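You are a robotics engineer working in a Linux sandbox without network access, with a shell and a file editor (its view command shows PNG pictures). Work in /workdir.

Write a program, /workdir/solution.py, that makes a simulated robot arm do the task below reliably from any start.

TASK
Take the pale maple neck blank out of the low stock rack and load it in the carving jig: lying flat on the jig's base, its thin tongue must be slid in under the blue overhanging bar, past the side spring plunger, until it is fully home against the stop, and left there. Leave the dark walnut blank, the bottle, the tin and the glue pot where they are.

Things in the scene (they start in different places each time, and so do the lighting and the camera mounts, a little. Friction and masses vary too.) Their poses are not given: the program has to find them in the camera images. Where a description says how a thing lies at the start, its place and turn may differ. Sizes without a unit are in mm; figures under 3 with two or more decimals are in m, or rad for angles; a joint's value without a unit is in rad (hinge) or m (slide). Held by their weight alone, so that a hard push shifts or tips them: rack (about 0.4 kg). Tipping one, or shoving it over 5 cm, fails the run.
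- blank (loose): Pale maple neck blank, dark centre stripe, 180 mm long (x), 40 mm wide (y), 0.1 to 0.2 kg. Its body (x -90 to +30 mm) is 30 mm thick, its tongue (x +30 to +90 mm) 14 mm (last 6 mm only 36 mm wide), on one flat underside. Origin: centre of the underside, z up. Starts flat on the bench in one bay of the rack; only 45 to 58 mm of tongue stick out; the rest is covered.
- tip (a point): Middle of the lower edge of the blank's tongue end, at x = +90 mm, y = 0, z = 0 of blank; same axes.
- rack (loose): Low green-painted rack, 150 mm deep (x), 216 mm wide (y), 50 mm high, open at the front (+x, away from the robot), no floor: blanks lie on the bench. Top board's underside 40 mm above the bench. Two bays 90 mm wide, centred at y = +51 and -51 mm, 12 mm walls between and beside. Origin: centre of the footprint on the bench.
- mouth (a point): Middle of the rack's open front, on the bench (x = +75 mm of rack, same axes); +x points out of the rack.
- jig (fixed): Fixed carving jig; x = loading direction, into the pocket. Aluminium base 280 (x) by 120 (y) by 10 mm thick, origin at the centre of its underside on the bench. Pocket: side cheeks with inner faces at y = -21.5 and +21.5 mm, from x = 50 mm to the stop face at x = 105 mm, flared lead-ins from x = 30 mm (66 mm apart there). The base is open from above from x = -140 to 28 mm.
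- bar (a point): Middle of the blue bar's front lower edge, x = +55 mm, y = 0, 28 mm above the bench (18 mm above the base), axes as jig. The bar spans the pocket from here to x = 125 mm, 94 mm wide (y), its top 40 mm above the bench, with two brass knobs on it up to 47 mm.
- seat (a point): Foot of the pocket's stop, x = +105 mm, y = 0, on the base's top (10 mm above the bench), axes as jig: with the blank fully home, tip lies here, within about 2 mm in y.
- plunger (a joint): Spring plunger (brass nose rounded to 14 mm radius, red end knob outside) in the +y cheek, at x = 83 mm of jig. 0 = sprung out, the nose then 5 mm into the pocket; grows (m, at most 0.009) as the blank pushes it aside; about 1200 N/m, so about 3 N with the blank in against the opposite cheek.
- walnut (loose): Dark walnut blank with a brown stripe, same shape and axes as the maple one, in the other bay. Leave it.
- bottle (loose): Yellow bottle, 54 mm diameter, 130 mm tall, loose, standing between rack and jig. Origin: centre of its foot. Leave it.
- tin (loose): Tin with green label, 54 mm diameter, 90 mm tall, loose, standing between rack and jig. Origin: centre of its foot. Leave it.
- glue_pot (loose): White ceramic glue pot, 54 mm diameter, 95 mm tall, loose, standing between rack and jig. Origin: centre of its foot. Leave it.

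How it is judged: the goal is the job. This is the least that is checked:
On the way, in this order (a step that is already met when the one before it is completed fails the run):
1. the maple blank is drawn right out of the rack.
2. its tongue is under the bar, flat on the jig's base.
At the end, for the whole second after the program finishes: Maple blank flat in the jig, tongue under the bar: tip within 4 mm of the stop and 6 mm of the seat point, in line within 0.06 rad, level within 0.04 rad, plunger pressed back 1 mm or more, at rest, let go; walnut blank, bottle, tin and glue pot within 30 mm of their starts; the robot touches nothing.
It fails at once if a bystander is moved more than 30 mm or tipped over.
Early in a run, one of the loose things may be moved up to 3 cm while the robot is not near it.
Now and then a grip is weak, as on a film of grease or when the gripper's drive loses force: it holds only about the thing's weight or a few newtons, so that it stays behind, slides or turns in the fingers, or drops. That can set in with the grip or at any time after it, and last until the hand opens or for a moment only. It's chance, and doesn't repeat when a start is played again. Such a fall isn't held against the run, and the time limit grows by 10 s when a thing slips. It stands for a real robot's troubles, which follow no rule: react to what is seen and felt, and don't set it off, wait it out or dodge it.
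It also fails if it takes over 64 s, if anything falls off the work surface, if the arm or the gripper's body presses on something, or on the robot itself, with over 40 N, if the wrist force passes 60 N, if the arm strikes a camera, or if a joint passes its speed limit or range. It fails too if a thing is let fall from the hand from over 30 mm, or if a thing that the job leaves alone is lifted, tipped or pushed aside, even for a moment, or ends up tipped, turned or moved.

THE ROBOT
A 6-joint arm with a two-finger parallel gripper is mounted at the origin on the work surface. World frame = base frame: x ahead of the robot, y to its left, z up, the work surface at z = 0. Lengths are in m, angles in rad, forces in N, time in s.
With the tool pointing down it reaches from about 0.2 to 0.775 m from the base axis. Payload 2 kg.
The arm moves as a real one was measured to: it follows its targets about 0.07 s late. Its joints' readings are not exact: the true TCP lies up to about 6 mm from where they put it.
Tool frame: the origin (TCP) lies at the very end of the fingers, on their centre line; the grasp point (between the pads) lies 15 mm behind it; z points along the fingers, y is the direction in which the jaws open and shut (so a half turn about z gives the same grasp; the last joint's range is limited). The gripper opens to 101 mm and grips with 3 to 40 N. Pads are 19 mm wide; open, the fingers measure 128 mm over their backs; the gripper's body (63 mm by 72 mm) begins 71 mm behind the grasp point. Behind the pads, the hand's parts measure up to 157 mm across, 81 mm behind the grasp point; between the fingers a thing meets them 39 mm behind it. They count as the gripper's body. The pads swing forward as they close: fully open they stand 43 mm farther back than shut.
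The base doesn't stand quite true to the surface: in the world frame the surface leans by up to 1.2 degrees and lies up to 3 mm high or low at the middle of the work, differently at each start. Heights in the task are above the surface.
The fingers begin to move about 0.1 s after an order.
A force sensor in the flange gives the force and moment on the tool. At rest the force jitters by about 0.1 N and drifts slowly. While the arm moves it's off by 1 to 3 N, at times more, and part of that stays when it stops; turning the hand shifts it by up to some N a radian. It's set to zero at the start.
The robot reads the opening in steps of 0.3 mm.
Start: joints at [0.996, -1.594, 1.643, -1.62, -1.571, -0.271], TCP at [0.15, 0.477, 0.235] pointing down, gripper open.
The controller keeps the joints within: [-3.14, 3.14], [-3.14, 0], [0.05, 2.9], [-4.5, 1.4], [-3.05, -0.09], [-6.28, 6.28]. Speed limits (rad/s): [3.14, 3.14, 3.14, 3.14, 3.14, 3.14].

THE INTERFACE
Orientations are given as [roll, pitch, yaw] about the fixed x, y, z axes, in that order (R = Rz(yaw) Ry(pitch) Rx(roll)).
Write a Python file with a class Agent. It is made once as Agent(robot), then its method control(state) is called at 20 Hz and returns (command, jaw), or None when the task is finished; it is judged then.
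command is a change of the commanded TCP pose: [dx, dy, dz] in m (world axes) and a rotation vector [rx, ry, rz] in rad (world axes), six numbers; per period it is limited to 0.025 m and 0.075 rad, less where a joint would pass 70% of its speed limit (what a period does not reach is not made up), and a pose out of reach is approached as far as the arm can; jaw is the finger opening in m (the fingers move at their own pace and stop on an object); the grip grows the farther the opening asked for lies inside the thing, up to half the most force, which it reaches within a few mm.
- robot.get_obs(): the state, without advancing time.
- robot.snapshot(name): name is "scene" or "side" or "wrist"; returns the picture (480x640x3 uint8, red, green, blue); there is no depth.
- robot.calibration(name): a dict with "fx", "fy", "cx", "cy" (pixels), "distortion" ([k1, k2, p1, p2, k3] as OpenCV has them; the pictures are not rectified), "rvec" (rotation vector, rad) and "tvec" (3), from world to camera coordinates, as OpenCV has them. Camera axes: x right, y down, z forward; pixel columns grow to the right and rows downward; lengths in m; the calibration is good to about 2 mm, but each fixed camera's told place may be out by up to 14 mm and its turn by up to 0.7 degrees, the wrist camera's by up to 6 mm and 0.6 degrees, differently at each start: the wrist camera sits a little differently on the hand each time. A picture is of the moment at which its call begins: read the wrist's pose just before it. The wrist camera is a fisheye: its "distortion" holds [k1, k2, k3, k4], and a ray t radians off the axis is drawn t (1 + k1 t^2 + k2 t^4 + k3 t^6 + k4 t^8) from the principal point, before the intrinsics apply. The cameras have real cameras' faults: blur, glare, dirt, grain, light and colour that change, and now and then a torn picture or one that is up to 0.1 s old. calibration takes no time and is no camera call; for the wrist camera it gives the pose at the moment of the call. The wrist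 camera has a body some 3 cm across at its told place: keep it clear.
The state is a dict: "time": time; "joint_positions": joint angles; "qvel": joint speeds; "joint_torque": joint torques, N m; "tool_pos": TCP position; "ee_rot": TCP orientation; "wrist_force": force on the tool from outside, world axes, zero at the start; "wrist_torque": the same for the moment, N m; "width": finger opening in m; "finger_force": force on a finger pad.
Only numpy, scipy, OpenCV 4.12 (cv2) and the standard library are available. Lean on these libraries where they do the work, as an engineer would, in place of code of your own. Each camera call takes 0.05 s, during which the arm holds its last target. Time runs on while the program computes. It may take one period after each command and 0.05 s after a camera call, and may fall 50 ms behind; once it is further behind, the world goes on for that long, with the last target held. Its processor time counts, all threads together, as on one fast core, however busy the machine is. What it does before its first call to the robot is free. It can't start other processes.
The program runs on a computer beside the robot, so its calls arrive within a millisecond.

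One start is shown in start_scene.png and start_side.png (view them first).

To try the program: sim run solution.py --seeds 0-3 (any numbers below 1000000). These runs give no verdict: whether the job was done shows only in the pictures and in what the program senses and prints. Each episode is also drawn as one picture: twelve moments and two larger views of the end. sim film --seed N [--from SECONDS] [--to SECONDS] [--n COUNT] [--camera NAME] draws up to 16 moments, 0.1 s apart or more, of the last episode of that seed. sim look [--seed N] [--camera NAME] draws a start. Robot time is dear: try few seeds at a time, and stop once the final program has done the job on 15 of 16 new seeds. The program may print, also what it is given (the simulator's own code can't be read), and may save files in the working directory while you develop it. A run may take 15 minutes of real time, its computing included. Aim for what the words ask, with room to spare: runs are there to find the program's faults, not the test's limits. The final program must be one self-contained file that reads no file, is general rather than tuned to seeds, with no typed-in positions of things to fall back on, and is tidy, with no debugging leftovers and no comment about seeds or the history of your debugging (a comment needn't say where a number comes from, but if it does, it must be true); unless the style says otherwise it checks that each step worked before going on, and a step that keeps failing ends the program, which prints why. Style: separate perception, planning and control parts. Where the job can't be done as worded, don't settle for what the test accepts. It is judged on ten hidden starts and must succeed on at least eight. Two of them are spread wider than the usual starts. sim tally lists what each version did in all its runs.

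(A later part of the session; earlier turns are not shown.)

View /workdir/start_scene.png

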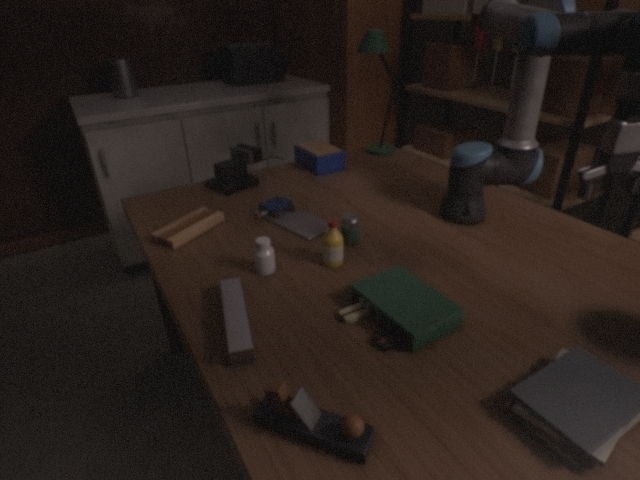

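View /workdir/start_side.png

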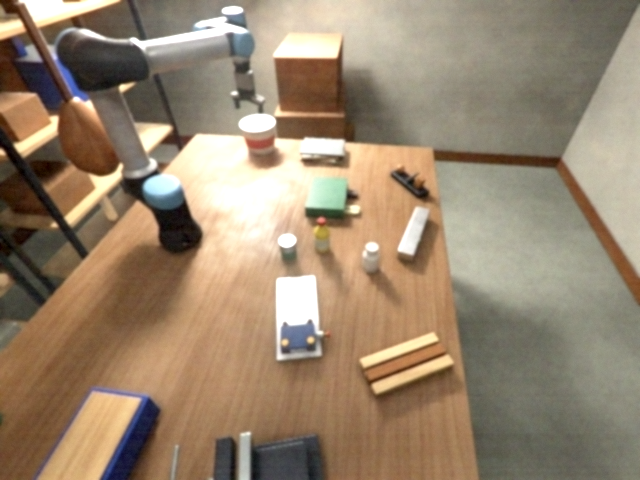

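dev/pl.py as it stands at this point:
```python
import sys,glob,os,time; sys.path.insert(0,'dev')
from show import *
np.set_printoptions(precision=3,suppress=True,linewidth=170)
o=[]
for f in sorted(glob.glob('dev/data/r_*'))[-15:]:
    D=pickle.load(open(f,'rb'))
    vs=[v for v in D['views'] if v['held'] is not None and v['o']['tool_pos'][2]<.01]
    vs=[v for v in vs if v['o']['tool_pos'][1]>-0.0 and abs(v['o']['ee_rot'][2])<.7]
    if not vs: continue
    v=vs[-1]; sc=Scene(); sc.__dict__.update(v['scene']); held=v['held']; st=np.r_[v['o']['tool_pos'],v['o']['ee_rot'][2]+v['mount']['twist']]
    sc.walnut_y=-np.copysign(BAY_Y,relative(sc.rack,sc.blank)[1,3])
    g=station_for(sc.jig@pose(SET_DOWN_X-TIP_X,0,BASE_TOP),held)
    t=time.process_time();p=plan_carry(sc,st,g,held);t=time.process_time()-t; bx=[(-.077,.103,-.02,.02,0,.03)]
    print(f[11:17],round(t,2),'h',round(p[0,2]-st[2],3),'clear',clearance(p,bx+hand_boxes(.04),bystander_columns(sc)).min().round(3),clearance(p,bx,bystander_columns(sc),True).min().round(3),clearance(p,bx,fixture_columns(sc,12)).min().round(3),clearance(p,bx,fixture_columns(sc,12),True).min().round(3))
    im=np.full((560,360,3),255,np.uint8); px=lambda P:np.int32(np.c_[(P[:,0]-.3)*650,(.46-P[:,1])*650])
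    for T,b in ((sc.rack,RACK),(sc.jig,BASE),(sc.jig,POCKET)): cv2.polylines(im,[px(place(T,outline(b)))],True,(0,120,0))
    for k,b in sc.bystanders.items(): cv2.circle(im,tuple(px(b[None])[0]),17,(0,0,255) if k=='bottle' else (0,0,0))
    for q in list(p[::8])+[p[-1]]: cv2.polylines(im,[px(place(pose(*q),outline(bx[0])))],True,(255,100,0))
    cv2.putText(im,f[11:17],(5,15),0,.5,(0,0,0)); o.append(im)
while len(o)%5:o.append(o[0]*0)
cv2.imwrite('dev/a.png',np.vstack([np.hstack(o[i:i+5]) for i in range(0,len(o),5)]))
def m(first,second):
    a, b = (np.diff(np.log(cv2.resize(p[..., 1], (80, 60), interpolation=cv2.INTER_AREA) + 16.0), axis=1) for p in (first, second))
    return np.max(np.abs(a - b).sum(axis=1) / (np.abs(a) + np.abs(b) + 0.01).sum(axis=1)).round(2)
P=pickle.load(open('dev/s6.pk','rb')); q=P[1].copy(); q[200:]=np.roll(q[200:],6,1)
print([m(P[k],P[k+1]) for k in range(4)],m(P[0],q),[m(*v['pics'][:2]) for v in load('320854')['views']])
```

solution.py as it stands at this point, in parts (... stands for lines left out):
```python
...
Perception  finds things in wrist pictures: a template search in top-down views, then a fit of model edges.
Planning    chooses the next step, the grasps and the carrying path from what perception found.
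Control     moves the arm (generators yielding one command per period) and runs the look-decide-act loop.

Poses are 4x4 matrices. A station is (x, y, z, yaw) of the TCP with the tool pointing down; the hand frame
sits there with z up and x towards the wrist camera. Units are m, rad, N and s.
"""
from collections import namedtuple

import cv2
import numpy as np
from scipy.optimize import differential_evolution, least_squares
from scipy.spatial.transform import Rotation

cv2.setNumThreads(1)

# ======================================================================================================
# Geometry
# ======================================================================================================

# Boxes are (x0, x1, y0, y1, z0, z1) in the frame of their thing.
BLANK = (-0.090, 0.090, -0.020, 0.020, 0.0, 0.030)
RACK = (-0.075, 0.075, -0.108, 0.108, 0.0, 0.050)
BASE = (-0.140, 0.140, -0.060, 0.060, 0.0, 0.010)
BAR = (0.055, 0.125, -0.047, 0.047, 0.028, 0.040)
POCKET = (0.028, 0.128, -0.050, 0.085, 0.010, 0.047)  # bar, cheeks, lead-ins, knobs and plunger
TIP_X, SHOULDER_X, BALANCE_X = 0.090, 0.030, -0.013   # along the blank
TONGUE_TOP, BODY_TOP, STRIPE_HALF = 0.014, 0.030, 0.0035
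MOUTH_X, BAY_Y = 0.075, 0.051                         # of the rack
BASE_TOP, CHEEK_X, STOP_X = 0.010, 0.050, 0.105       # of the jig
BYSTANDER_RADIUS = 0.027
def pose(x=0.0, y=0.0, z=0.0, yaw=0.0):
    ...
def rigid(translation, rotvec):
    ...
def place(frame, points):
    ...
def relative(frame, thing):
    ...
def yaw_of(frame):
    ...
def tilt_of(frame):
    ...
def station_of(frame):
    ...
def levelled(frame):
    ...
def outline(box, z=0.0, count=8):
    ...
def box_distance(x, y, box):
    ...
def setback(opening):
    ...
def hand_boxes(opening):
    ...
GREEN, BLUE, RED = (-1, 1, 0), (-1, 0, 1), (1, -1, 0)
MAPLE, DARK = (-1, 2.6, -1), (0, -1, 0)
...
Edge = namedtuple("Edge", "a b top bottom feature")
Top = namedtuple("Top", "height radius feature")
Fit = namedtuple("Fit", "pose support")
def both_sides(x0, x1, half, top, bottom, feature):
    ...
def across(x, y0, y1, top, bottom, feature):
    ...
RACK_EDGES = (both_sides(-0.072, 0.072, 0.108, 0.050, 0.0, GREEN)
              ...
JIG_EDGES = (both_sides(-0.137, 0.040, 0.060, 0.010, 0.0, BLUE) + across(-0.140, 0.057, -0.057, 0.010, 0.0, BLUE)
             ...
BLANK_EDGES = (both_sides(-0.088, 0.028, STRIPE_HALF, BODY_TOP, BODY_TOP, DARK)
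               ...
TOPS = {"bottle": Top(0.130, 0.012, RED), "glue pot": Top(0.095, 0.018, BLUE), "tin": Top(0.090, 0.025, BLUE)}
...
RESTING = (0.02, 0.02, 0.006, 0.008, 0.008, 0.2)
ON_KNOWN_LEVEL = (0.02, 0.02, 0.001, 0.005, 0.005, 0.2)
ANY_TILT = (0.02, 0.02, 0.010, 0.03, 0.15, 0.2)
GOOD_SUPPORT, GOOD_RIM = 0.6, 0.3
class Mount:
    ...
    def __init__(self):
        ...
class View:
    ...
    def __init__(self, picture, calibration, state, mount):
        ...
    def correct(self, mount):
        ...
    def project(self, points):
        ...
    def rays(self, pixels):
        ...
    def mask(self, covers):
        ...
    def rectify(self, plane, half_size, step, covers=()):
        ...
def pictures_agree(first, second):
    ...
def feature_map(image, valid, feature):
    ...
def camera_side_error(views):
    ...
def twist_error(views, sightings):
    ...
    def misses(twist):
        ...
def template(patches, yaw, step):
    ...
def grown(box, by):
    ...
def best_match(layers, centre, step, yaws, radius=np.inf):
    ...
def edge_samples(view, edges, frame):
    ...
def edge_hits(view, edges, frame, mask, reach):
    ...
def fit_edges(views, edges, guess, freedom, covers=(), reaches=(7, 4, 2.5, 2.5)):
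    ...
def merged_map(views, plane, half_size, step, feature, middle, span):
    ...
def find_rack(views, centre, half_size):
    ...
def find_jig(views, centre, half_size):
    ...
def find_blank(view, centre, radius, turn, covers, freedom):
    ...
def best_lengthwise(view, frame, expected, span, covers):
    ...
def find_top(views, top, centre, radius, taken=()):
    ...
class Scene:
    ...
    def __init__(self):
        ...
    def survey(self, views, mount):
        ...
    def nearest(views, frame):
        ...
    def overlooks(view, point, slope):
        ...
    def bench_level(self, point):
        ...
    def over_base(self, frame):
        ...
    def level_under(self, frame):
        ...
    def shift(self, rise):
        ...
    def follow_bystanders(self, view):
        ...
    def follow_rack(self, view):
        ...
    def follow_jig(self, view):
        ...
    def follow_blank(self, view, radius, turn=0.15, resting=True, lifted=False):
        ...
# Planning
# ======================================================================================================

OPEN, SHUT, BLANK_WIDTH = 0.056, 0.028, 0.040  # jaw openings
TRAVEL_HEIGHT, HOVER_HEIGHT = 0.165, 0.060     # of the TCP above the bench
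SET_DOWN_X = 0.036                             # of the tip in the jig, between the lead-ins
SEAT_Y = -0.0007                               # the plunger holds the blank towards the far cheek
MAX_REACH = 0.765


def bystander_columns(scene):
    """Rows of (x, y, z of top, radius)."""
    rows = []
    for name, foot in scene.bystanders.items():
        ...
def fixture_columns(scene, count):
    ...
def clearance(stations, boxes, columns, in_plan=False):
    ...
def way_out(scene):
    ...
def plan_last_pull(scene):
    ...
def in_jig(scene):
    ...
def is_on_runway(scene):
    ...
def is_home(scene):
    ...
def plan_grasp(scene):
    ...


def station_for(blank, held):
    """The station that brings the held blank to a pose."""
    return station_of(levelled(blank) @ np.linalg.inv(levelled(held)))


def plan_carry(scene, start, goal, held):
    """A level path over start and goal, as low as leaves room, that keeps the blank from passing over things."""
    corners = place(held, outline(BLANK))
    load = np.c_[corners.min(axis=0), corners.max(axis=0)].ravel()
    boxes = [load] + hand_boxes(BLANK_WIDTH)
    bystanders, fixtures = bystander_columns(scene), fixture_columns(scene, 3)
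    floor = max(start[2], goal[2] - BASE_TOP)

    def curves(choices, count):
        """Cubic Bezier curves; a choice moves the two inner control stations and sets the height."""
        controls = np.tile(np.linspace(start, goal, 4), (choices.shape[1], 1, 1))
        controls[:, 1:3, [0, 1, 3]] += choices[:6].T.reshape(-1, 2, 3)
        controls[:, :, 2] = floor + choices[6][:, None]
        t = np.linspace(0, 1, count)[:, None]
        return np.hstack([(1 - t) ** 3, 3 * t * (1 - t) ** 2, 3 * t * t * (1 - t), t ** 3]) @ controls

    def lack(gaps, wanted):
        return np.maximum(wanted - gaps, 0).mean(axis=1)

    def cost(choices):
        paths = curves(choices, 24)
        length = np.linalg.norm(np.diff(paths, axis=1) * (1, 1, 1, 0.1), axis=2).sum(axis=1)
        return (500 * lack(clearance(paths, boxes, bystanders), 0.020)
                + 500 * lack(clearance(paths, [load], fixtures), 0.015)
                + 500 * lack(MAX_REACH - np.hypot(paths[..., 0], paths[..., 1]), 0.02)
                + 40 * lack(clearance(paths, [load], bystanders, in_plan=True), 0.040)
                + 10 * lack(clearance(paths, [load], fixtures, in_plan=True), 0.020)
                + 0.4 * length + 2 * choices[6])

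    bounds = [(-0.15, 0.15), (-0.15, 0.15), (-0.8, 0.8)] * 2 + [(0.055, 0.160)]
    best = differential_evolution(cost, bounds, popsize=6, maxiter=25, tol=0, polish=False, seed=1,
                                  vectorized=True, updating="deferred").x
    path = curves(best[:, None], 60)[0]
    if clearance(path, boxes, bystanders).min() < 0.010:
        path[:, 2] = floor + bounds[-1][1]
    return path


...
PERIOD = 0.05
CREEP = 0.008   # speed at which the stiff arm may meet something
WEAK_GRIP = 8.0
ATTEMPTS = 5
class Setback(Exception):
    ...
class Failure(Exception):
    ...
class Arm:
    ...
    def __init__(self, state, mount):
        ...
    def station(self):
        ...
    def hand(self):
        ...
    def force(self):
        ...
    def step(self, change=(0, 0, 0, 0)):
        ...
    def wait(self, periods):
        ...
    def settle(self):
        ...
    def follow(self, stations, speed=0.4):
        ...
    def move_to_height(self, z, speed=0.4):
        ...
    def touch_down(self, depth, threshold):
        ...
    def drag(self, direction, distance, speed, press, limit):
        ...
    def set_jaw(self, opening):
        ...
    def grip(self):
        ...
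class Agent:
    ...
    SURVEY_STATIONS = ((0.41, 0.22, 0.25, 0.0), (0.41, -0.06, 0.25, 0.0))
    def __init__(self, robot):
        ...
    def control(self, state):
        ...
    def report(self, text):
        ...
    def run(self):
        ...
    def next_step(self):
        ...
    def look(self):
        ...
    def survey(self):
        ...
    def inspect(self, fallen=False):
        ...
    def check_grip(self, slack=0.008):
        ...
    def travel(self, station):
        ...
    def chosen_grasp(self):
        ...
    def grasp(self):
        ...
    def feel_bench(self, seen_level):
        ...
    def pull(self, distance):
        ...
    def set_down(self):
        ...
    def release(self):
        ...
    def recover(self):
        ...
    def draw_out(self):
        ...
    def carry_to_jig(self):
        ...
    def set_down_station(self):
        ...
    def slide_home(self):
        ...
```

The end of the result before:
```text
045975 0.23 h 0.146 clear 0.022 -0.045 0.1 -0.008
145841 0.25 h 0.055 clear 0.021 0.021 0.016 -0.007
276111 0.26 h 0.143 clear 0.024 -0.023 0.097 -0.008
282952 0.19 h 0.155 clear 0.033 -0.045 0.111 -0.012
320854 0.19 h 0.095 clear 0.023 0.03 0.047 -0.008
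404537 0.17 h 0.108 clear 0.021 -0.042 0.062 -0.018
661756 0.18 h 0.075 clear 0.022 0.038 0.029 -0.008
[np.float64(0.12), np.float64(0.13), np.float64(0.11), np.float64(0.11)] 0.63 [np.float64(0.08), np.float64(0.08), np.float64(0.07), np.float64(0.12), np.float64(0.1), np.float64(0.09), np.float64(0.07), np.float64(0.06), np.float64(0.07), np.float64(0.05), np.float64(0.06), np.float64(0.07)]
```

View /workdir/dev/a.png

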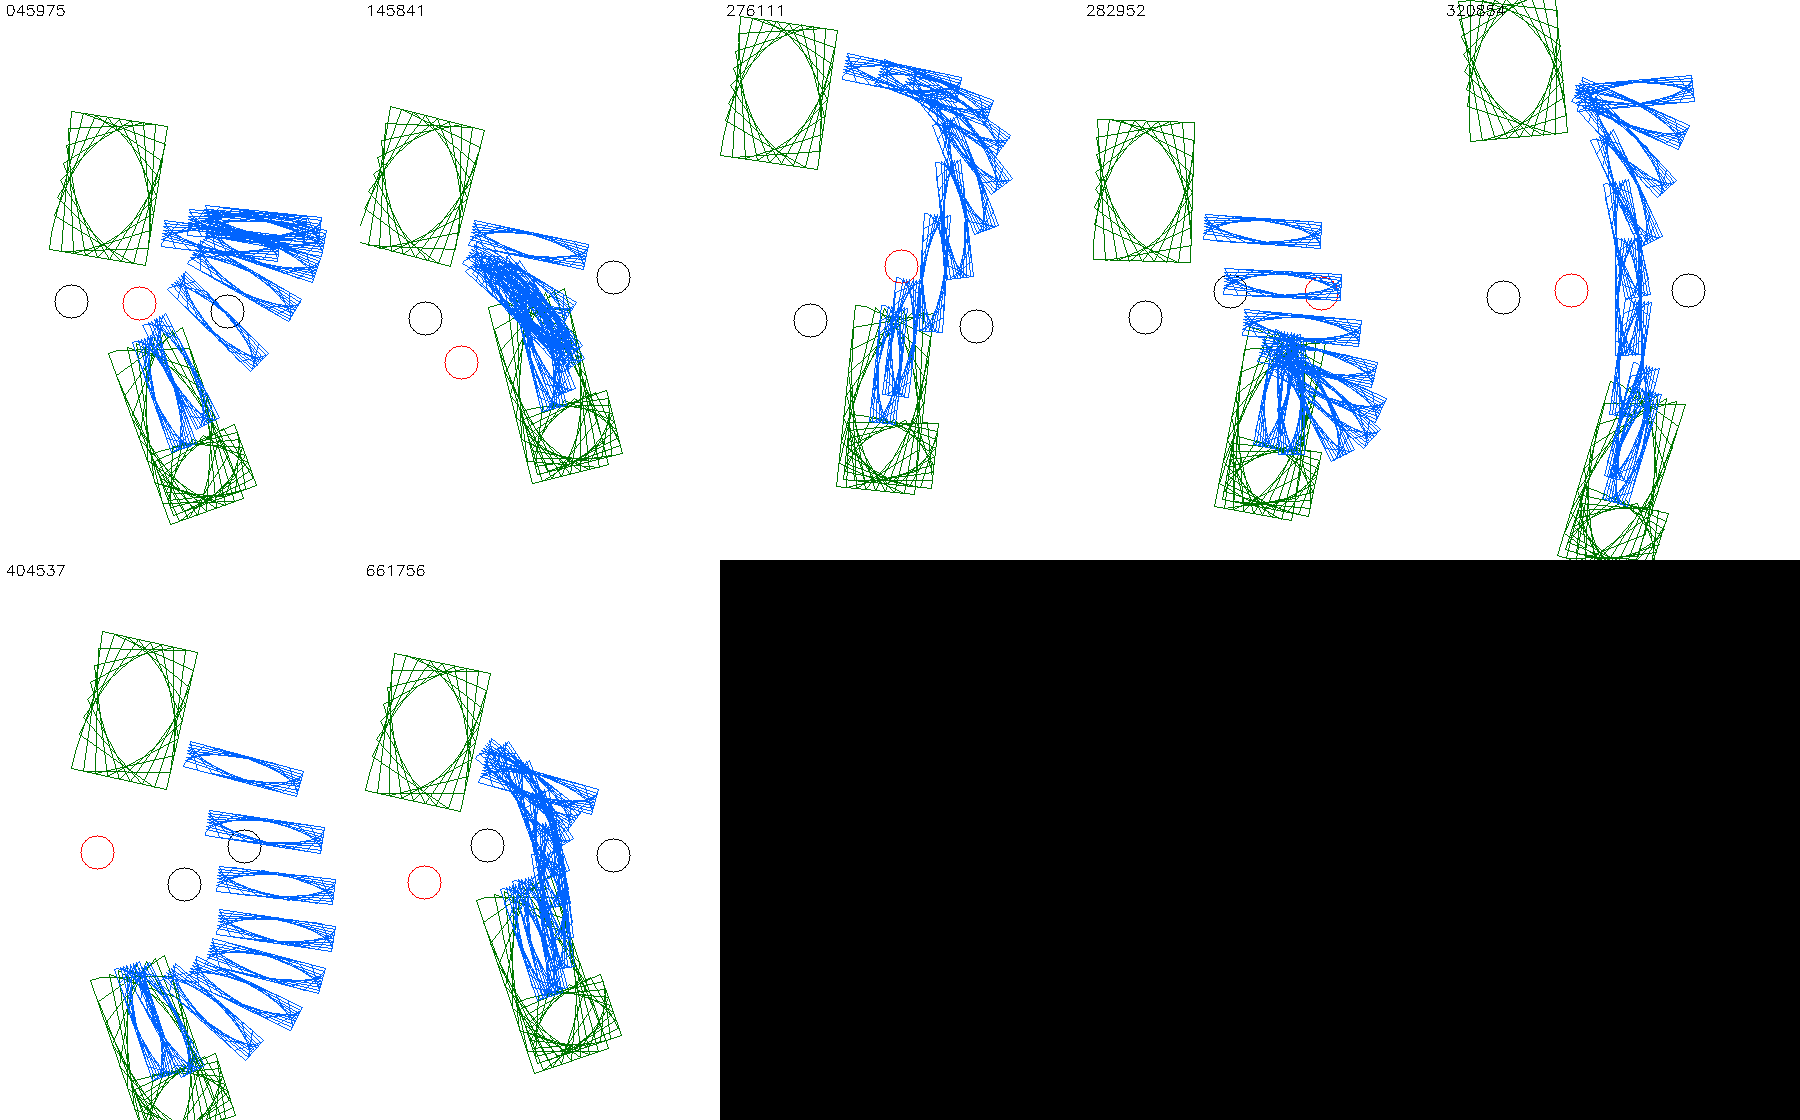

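```bash
cd /workdir; python3 - <<'E'
s=open('solution.py').read()
def rep(a,b):
    global s
    assert s.count(a)==1,a
    s=s.replace(a,b)
a=s.index('def plan_carry'); b=s.index('# ======================================================================================================\n# Control')
s=s[:a]+'''def cheapest_route(costs, source, target, spacing):
    """The indices along the cheapest route through a 3D grid of costs per length."""
    index = np.arange(costs.size).reshape(costs.shape)
    tails, heads, weights = [], [], []
    for move in list(product((-1, 0, 1), repeat=3))[:13]:
        tail, head = (tuple(slice(max(0, sign * m), n + min(0, sign * m)) for m, n in zip(move, costs.shape))
                      for sign in (-1, 1))
        tails.append(index[tail].ravel())
        heads.append(index[head].ravel())
        weights.append((costs[tail] + costs[head]).ravel() * np.linalg.norm(np.multiply(move, spacing)))
    graph = csr_matrix((np.concatenate(weights), (np.concatenate(tails), np.concatenate(heads))), (costs.size,) * 2)
    _, towards_target = dijkstra(graph, directed=False, indices=index[target], return_predecessors=True)
    route = [index[source]]
    while route[-1] != index[target]:
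        route.append(towards_target[route[-1]])
    return np.unravel_index(route, costs.shape)


def plan_carry(scene, start, goal, held):
    """A level path from above start to above goal.

    The route keeps the blank from passing over things, so that a drop does least harm, and the height is
    the lowest at which blank and hand have room all the way.
    """
    corners = place(held, outline(BLANK))
    load = np.c_[corners.min(axis=0), corners.max(axis=0)].ravel()
    hand, bystanders = hand_boxes(BLANK_WIDTH), bystander_columns(scene)
    ends = np.array([start, goal])[:, [0, 1, 3]]
    axes = [np.arange(low - margin, high + margin, step) for low, high, margin, step
            in zip(ends.min(axis=0), ends.max(axis=0), (0.17, 0.07, 0.4), (0.01, 0.015, 0.14))]
    x, y, yaw = np.meshgrid(*axes, indexing="ij")
    grid = np.stack([x, y, np.zeros_like(x), yaw], axis=-1).astype(np.float32)

    def crowding(boxes, columns, wanted):
        return np.clip(1 - clearance(grid, boxes, np.float32(columns), in_plan=True) / wanted, 0, 1)

    tip_reach = np.hypot(x + load[1] * np.cos(yaw), y + load[1] * np.sin(yaw))
    costs = (1 + 25 * crowding([load], bystanders, 0.035) ** 2 + 3 * crowding(hand[:1], bystanders, 0.025)
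             + 3 * crowding([load], fixture_columns(scene, 2), 0.02) + 8 * np.clip((tip_reach - MAX_REACH) / 0.03, 0, 3)
             + 1000 * ((np.hypot(x, y) > MAX_REACH - 0.01) | (np.hypot(x, y) < MIN_REACH)))
    source, target = (tuple(np.abs(axis - value).argmin() for axis, value in zip(axes, end)) for end in ends)
    route = grid[cheapest_route(costs, source, target, (0.01, 0.015, 0.012))]
    route = np.vstack([start, route[1:-1], goal])
    padded = np.pad(route, ((8, 8), (0, 0)), mode="reflect", reflect_type="odd")
    path = gaussian_filter1d(padded, 1.5, axis=0)[8:-8]
    for lift in np.arange(0.055, 0.161, 0.005):
        path[:, 2] = max(start[2], goal[2] - BASE_TOP) + lift
        if (clearance(path, [load] + hand, bystanders).min() > 0.018
                and clearance(path, [load], fixture_columns(scene, 8)).min() > 0.014):
            break
    return path


'''+s[b:]
rep("from collections import namedtuple\n","from collections import namedtuple\nfrom itertools import product\n")
rep("from scipy.optimize import differential_evolution, least_squares\n","from scipy.ndimage import gaussian_filter1d\nfrom scipy.optimize import least_squares\nfrom scipy.sparse import csr_matrix\nfrom scipy.sparse.csgraph import dijkstra\n")
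rep("MAX_REACH = 0.765","MIN_REACH, MAX_REACH = 0.28, 0.765")
open('solution.py','w').write(s)
E
sed -i 's/outline(b)/outline(b,0,1)/; s/outline(bx\[0\])/outline(bx[0],0,1)/; s/p\[::8\]/p[::3]/' dev/pl.py; OMP_NUM_THREADS=1 python3 dev/pl.py
```

View /workdir/dev/a.png

```text
045975 0.11 h 0.07 clear 0.022 0.026 0.023 -0.008
145841 0.05 h 0.055 clear 0.021 0.021 0.017 -0.007
276111 0.12 h 0.105 clear 0.02 0.028 0.059 -0.008
282952 0.11 h 0.115 clear 0.022 0.028 0.07 -0.008
320854 0.2 h 0.085 clear 0.021 0.034 0.038 -0.008
404537 0.11 h 0.1 clear 0.019 0.026 0.053 -0.008
661756 0.04 h 0.075 clear 0.022 0.029 0.028 -0.008
[np.float64(0.12), np.float64(0.13), np.float64(0.11), np.float64(0.11)] 0.63 [np.float64(0.08), np.float64(0.08), np.float64(0.07), np.float64(0.12), np.float64(0.1), np.float64(0.09), np.float64(0.07), np.float64(0.06), np.float64(0.07), np.float64(0.05), np.float64(0.06), np.float64(0.07)]
```

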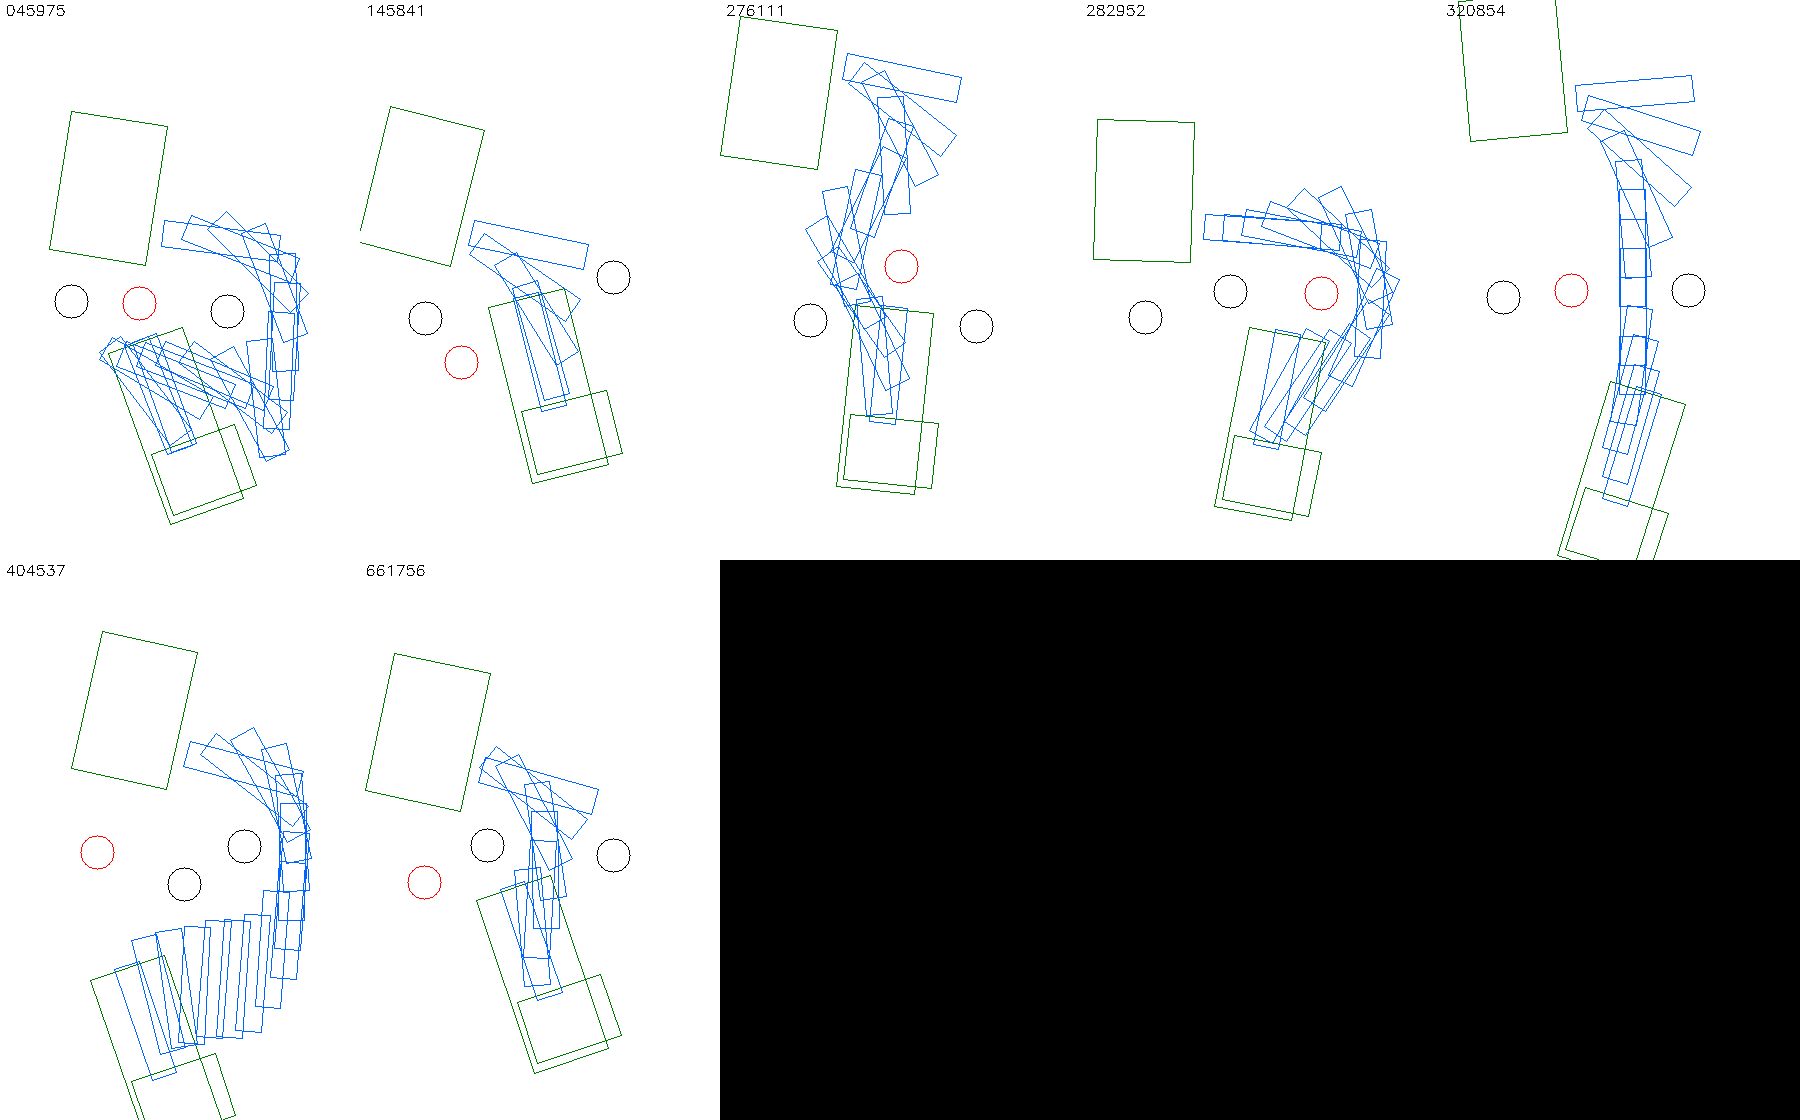

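```bash
cd /workdir; python3 - <<'E'
s=open('solution.py').read()
def rep(a,b):
    global s
    assert s.count(a)==1,a
    s=s.replace(a,b)
a=s.index('    tip_reach = np.hypot'); b=s.index('    source, target = (tuple')
s=s[:a]+'''    reach, tip_reach = np.hypot(x, y), np.hypot(x + load[1] * np.cos(yaw), y + load[1] * np.sin(yaw))
    costs = (1 + 25 * crowding([load], bystanders, 0.035) ** 2 + 3 * crowding(hand[:1], bystanders, 0.025)
             + 3 * crowding([load], fixture_columns(scene, 2), 0.02)
             + 200 * np.maximum(np.maximum(reach + 0.02, tip_reach) - MAX_REACH + 0.035, 0)
             + 1000 * ((reach > MAX_REACH - 0.025) | (reach < MIN_REACH)))
'''+s[b:]
rep("0.28, 0.765","0.28, 0.775")
open('solution.py','w').write(s)
E
OMP_NUM_THREADS=1 python3 dev/pl.py
cat > dev/drop.py <<'E'
import sys; sys.path.insert(0,'/workdir/dev')
import numpy as np, rec
class Agent(rec.Agent):
    def __init__(s,r): super().__init__(r); s.at=np.random.default_rng().uniform(.03,.22); s.p0=None; s.n=0
    def control(s,st):
        r=super().control(st)
        if r is None: return r
        if s.lifted and s.p0 is None: s.p0=st['tool_pos'][:2].copy()
        if s.lifted and s.n<4 and (s.n or np.linalg.norm(st['tool_pos'][:2]-s.p0)>s.at):
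            if not s.n: print('INJECT',st['time'],st['tool_pos'])
            s.n+=1; return r[0],.043
        return r
E
sim run dev/drop.py --seeds 8-11
```

```text
045975 0.1 h 0.1 clear 0.022 0.024 0.053 -0.02
145841 0.05 h 0.055 clear 0.021 0.021 0.017 -0.007
276111 0.13 h 0.105 clear 0.02 0.028 0.059 -0.008
282952 0.1 h 0.115 clear 0.02 0.021 0.07 -0.008
320854 0.24 h 0.085 clear 0.021 0.034 0.038 -0.008
404537 0.13 h 0.085 clear 0.019 0.027 0.038 -0.019
661756 0.06 h 0.075 clear 0.022 0.029 0.028 -0.008
[np.float64(0.12), np.float64(0.13), np.float64(0.11), np.float64(0.11)] 0.63 [np.float64(0.08), np.float64(0.08), np.float64(0.07), np.float64(0.12), np.float64(0.1), np.float64(0.09), np.float64(0.07), np.float64(0.06), np.float64(0.07), np.float64(0.05), np.float64(0.06), np.float64(0.07)]
seed 8: ran (44.43 s, 1.63 s of it while the program computed)
  peaks (forces smoothed over 0.04 s; joint_speed as a share of its limit): {'wrist_N': 17.18, 'joint_speed': 0.3}
  printed:
    REC 869746
      5.9 s  draw_out
     14.6 s  carry_to_jig
    INJECT 21.125 [0.5657 0.3392 0.0854]
     21.5 s  setback: the blank slipped out of the fingers
     23.0 s  carry_to_jig
     36.5 s  slide_home
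     43.0 s  done: the tip is seen 0.3 mm from the stop
    mount -0.015922306894125462 [ 0.     -0.0013 -0.0029] pics [2, 2, 2, 2, 2, 2, 2, 2, 2, 2, 2, 2, 2, 2, 2]
    final (array([ 0.1047, -0.0014,  0.0099]), np.float64(-0.006094807713181764))
    0r0.79 0j0.70 0r1.00 1r0.95 0j1.00 1j0.94 0r1.00 1j0.94 2r0.99 2b1.00 2b1.00 3b1.00 3b1.00 4r0.99 4b1.00 4b1.00 5b1.00 5b1.00 6b1.00 6b1.00 7b1.00 7b1.00 8r0.97 8b1.00 8b1.00 9b1.00 9b1.00 10b1.00 10b1.00 11b0.84 11b0.78 11j0.91 12j0.96 12b0.97 12b0.95 13b1.00 13b1.00 13j0.98 14j1.00 14b0.97 14b0.98
seed 9: ran (44.58 s, 1.58 s of it while the program computed)
  peaks (forces smoothed over 0.04 s; joint_speed as a share of its limit): {'wrist_N': 18.19, 'joint_speed': 0.3}
  printed:
    REC 023905
      5.5 s  draw_out
     14.3 s  carry_to_jig
    INJECT 22.125 [0.6863 0.1383 0.1125]
     22.5 s  setback: the blank slipped out of the fingers
     23.8 s  carry_to_jig
     36.8 s  slide_home
     43.1 s  done: the tip is seen -0.6 mm from the stop
    mount -0.021560228021056952 [ 0.      0.0027 -0.0031] pics [2, 2, 2, 2, 2, 2, 2, 2, 2, 2, 2, 2, 2, 2, 2]
    final (array([ 0.1056, -0.0011,  0.0098]), np.float64(-0.0061314849934062))
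    0r0.59 0j0.65 0r1.00 1r0.86 0j1.00 1j1.00 0r1.00 1j1.00 2r0.95 2b1.00 2b1.00 3b0.96 3b0.98 4r0.86 4b1.00 4b1.00 5b1.00 5b1.00 6b1.00 6b1.00 7b1.00 7b1.00 8r0.83 8j0.99 8b1.00 8b1.00 9b0.89 9b1.00 10b0.96 10b0.96 11b0.99 11b0.86 11j0.95 12j0.80 12b0.99 12b0.99 13b1.00 13b1.00 13j0.83 14j0.99 14b0.94 14b0.94
seed 10: ran (43.19 s, 1.64 s of it while the program computed)
  peaks (forces smoothed over 0.04 s; joint_speed as a share of its limit): {'wrist_N': 16.3, 'joint_speed': 0.35}
  printed:
    REC 285360
      5.6 s  draw_out
     14.0 s  carry_to_jig
    INJECT 21.8583 [0.4856 0.1393 0.1134]
     22.3 s  setback: the blank slipped out of the fingers
     23.5 s  carry_to_jig
     35.0 s  slide_home
     41.7 s  done: the tip is seen -0.4 mm from the stop
    mount -0.023570877502305753 [ 0.     -0.003   0.0007] pics [2, 2, 2, 2, 2, 2, 2, 2, 2, 2, 2, 2, 2, 2, 2]
    final (array([ 0.1054, -0.0015,  0.0103]), np.float64(-0.005803097064564373))
    0r0.64 0j0.68 0r1.00 1r0.99 0j1.00 1j1.00 0r1.00 1j1.00 2r1.00 2b1.00 2b1.00 3b1.00 3b1.00 4r0.92 4b1.00 4b1.00 5b1.00 5b1.00 6b1.00 6b1.00 7b1.00 7b1.00 8j0.98 8b1.00 8b1.00 9b0.87 9b1.00 10b1.00 10b1.00 11b0.93 11b0.94 11j0.95 12j0.86 12b1.00 12b1.00 13b1.00 13b1.00 13j1.00 14j1.00 14b0.99 14b0.99
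seed 11: ran (43.98 s, 1.62 s of it while the program computed)
  peaks (forces smoothed over 0.04 s; joint_speed as a share of its limit): {'wrist_N': 23.7, 'joint_speed': 0.38}
  printed:
    REC 534207
      5.9 s  draw_out
     14.3 s  carry_to_jig
    INJECT 21.7083 [0.5552 0.2046 0.0795]
     22.1 s  setback: the blank slipped out of the fingers
     23.5 s  carry_to_jig
     36.0 s  slide_home
     42.5 s  done: the tip is seen -0.3 mm from the stop
    mount -0.017820329834916247 [0.     0.0023 0.0015] pics [2, 2, 2, 2, 2, 2, 2, 2, 2, 2, 2, 2, 2, 2, 2]
    final (array([ 0.1053, -0.0014,  0.0104]), np.float64(-0.003650434279297003))
    0r0.84 0j0.67 0r1.00 1r0.94 0j1.00 1j1.00 0r0.98 1j1.00 2r1.00 2b1.00 2b1.00 3b1.00 3b1.00 4r0.98 4b1.00 4b1.00 5b1.00 5b1.00 6b1.00 6b1.00 7b1.00 7b1.00 8b0.99 8b1.00 9b0.85 9b1.00 10b0.96 10b0.96 11b0.94 11b0.98 11j0.98 12j0.96 12b1.00 12b1.00 13b0.98 13b0.98 13j0.98 14j1.00 14b0.99 14b0.99
seed 8 drawn, picture: /workdir/pics/film_16_8.png
seed 9 drawn, picture: /workdir/pics/film_16_9.png
seed 10 drawn, picture: /workdir/pics/film_16_10.png
seed 11 drawn, picture: /workdir/pics/film_16_11.png
4 run
```

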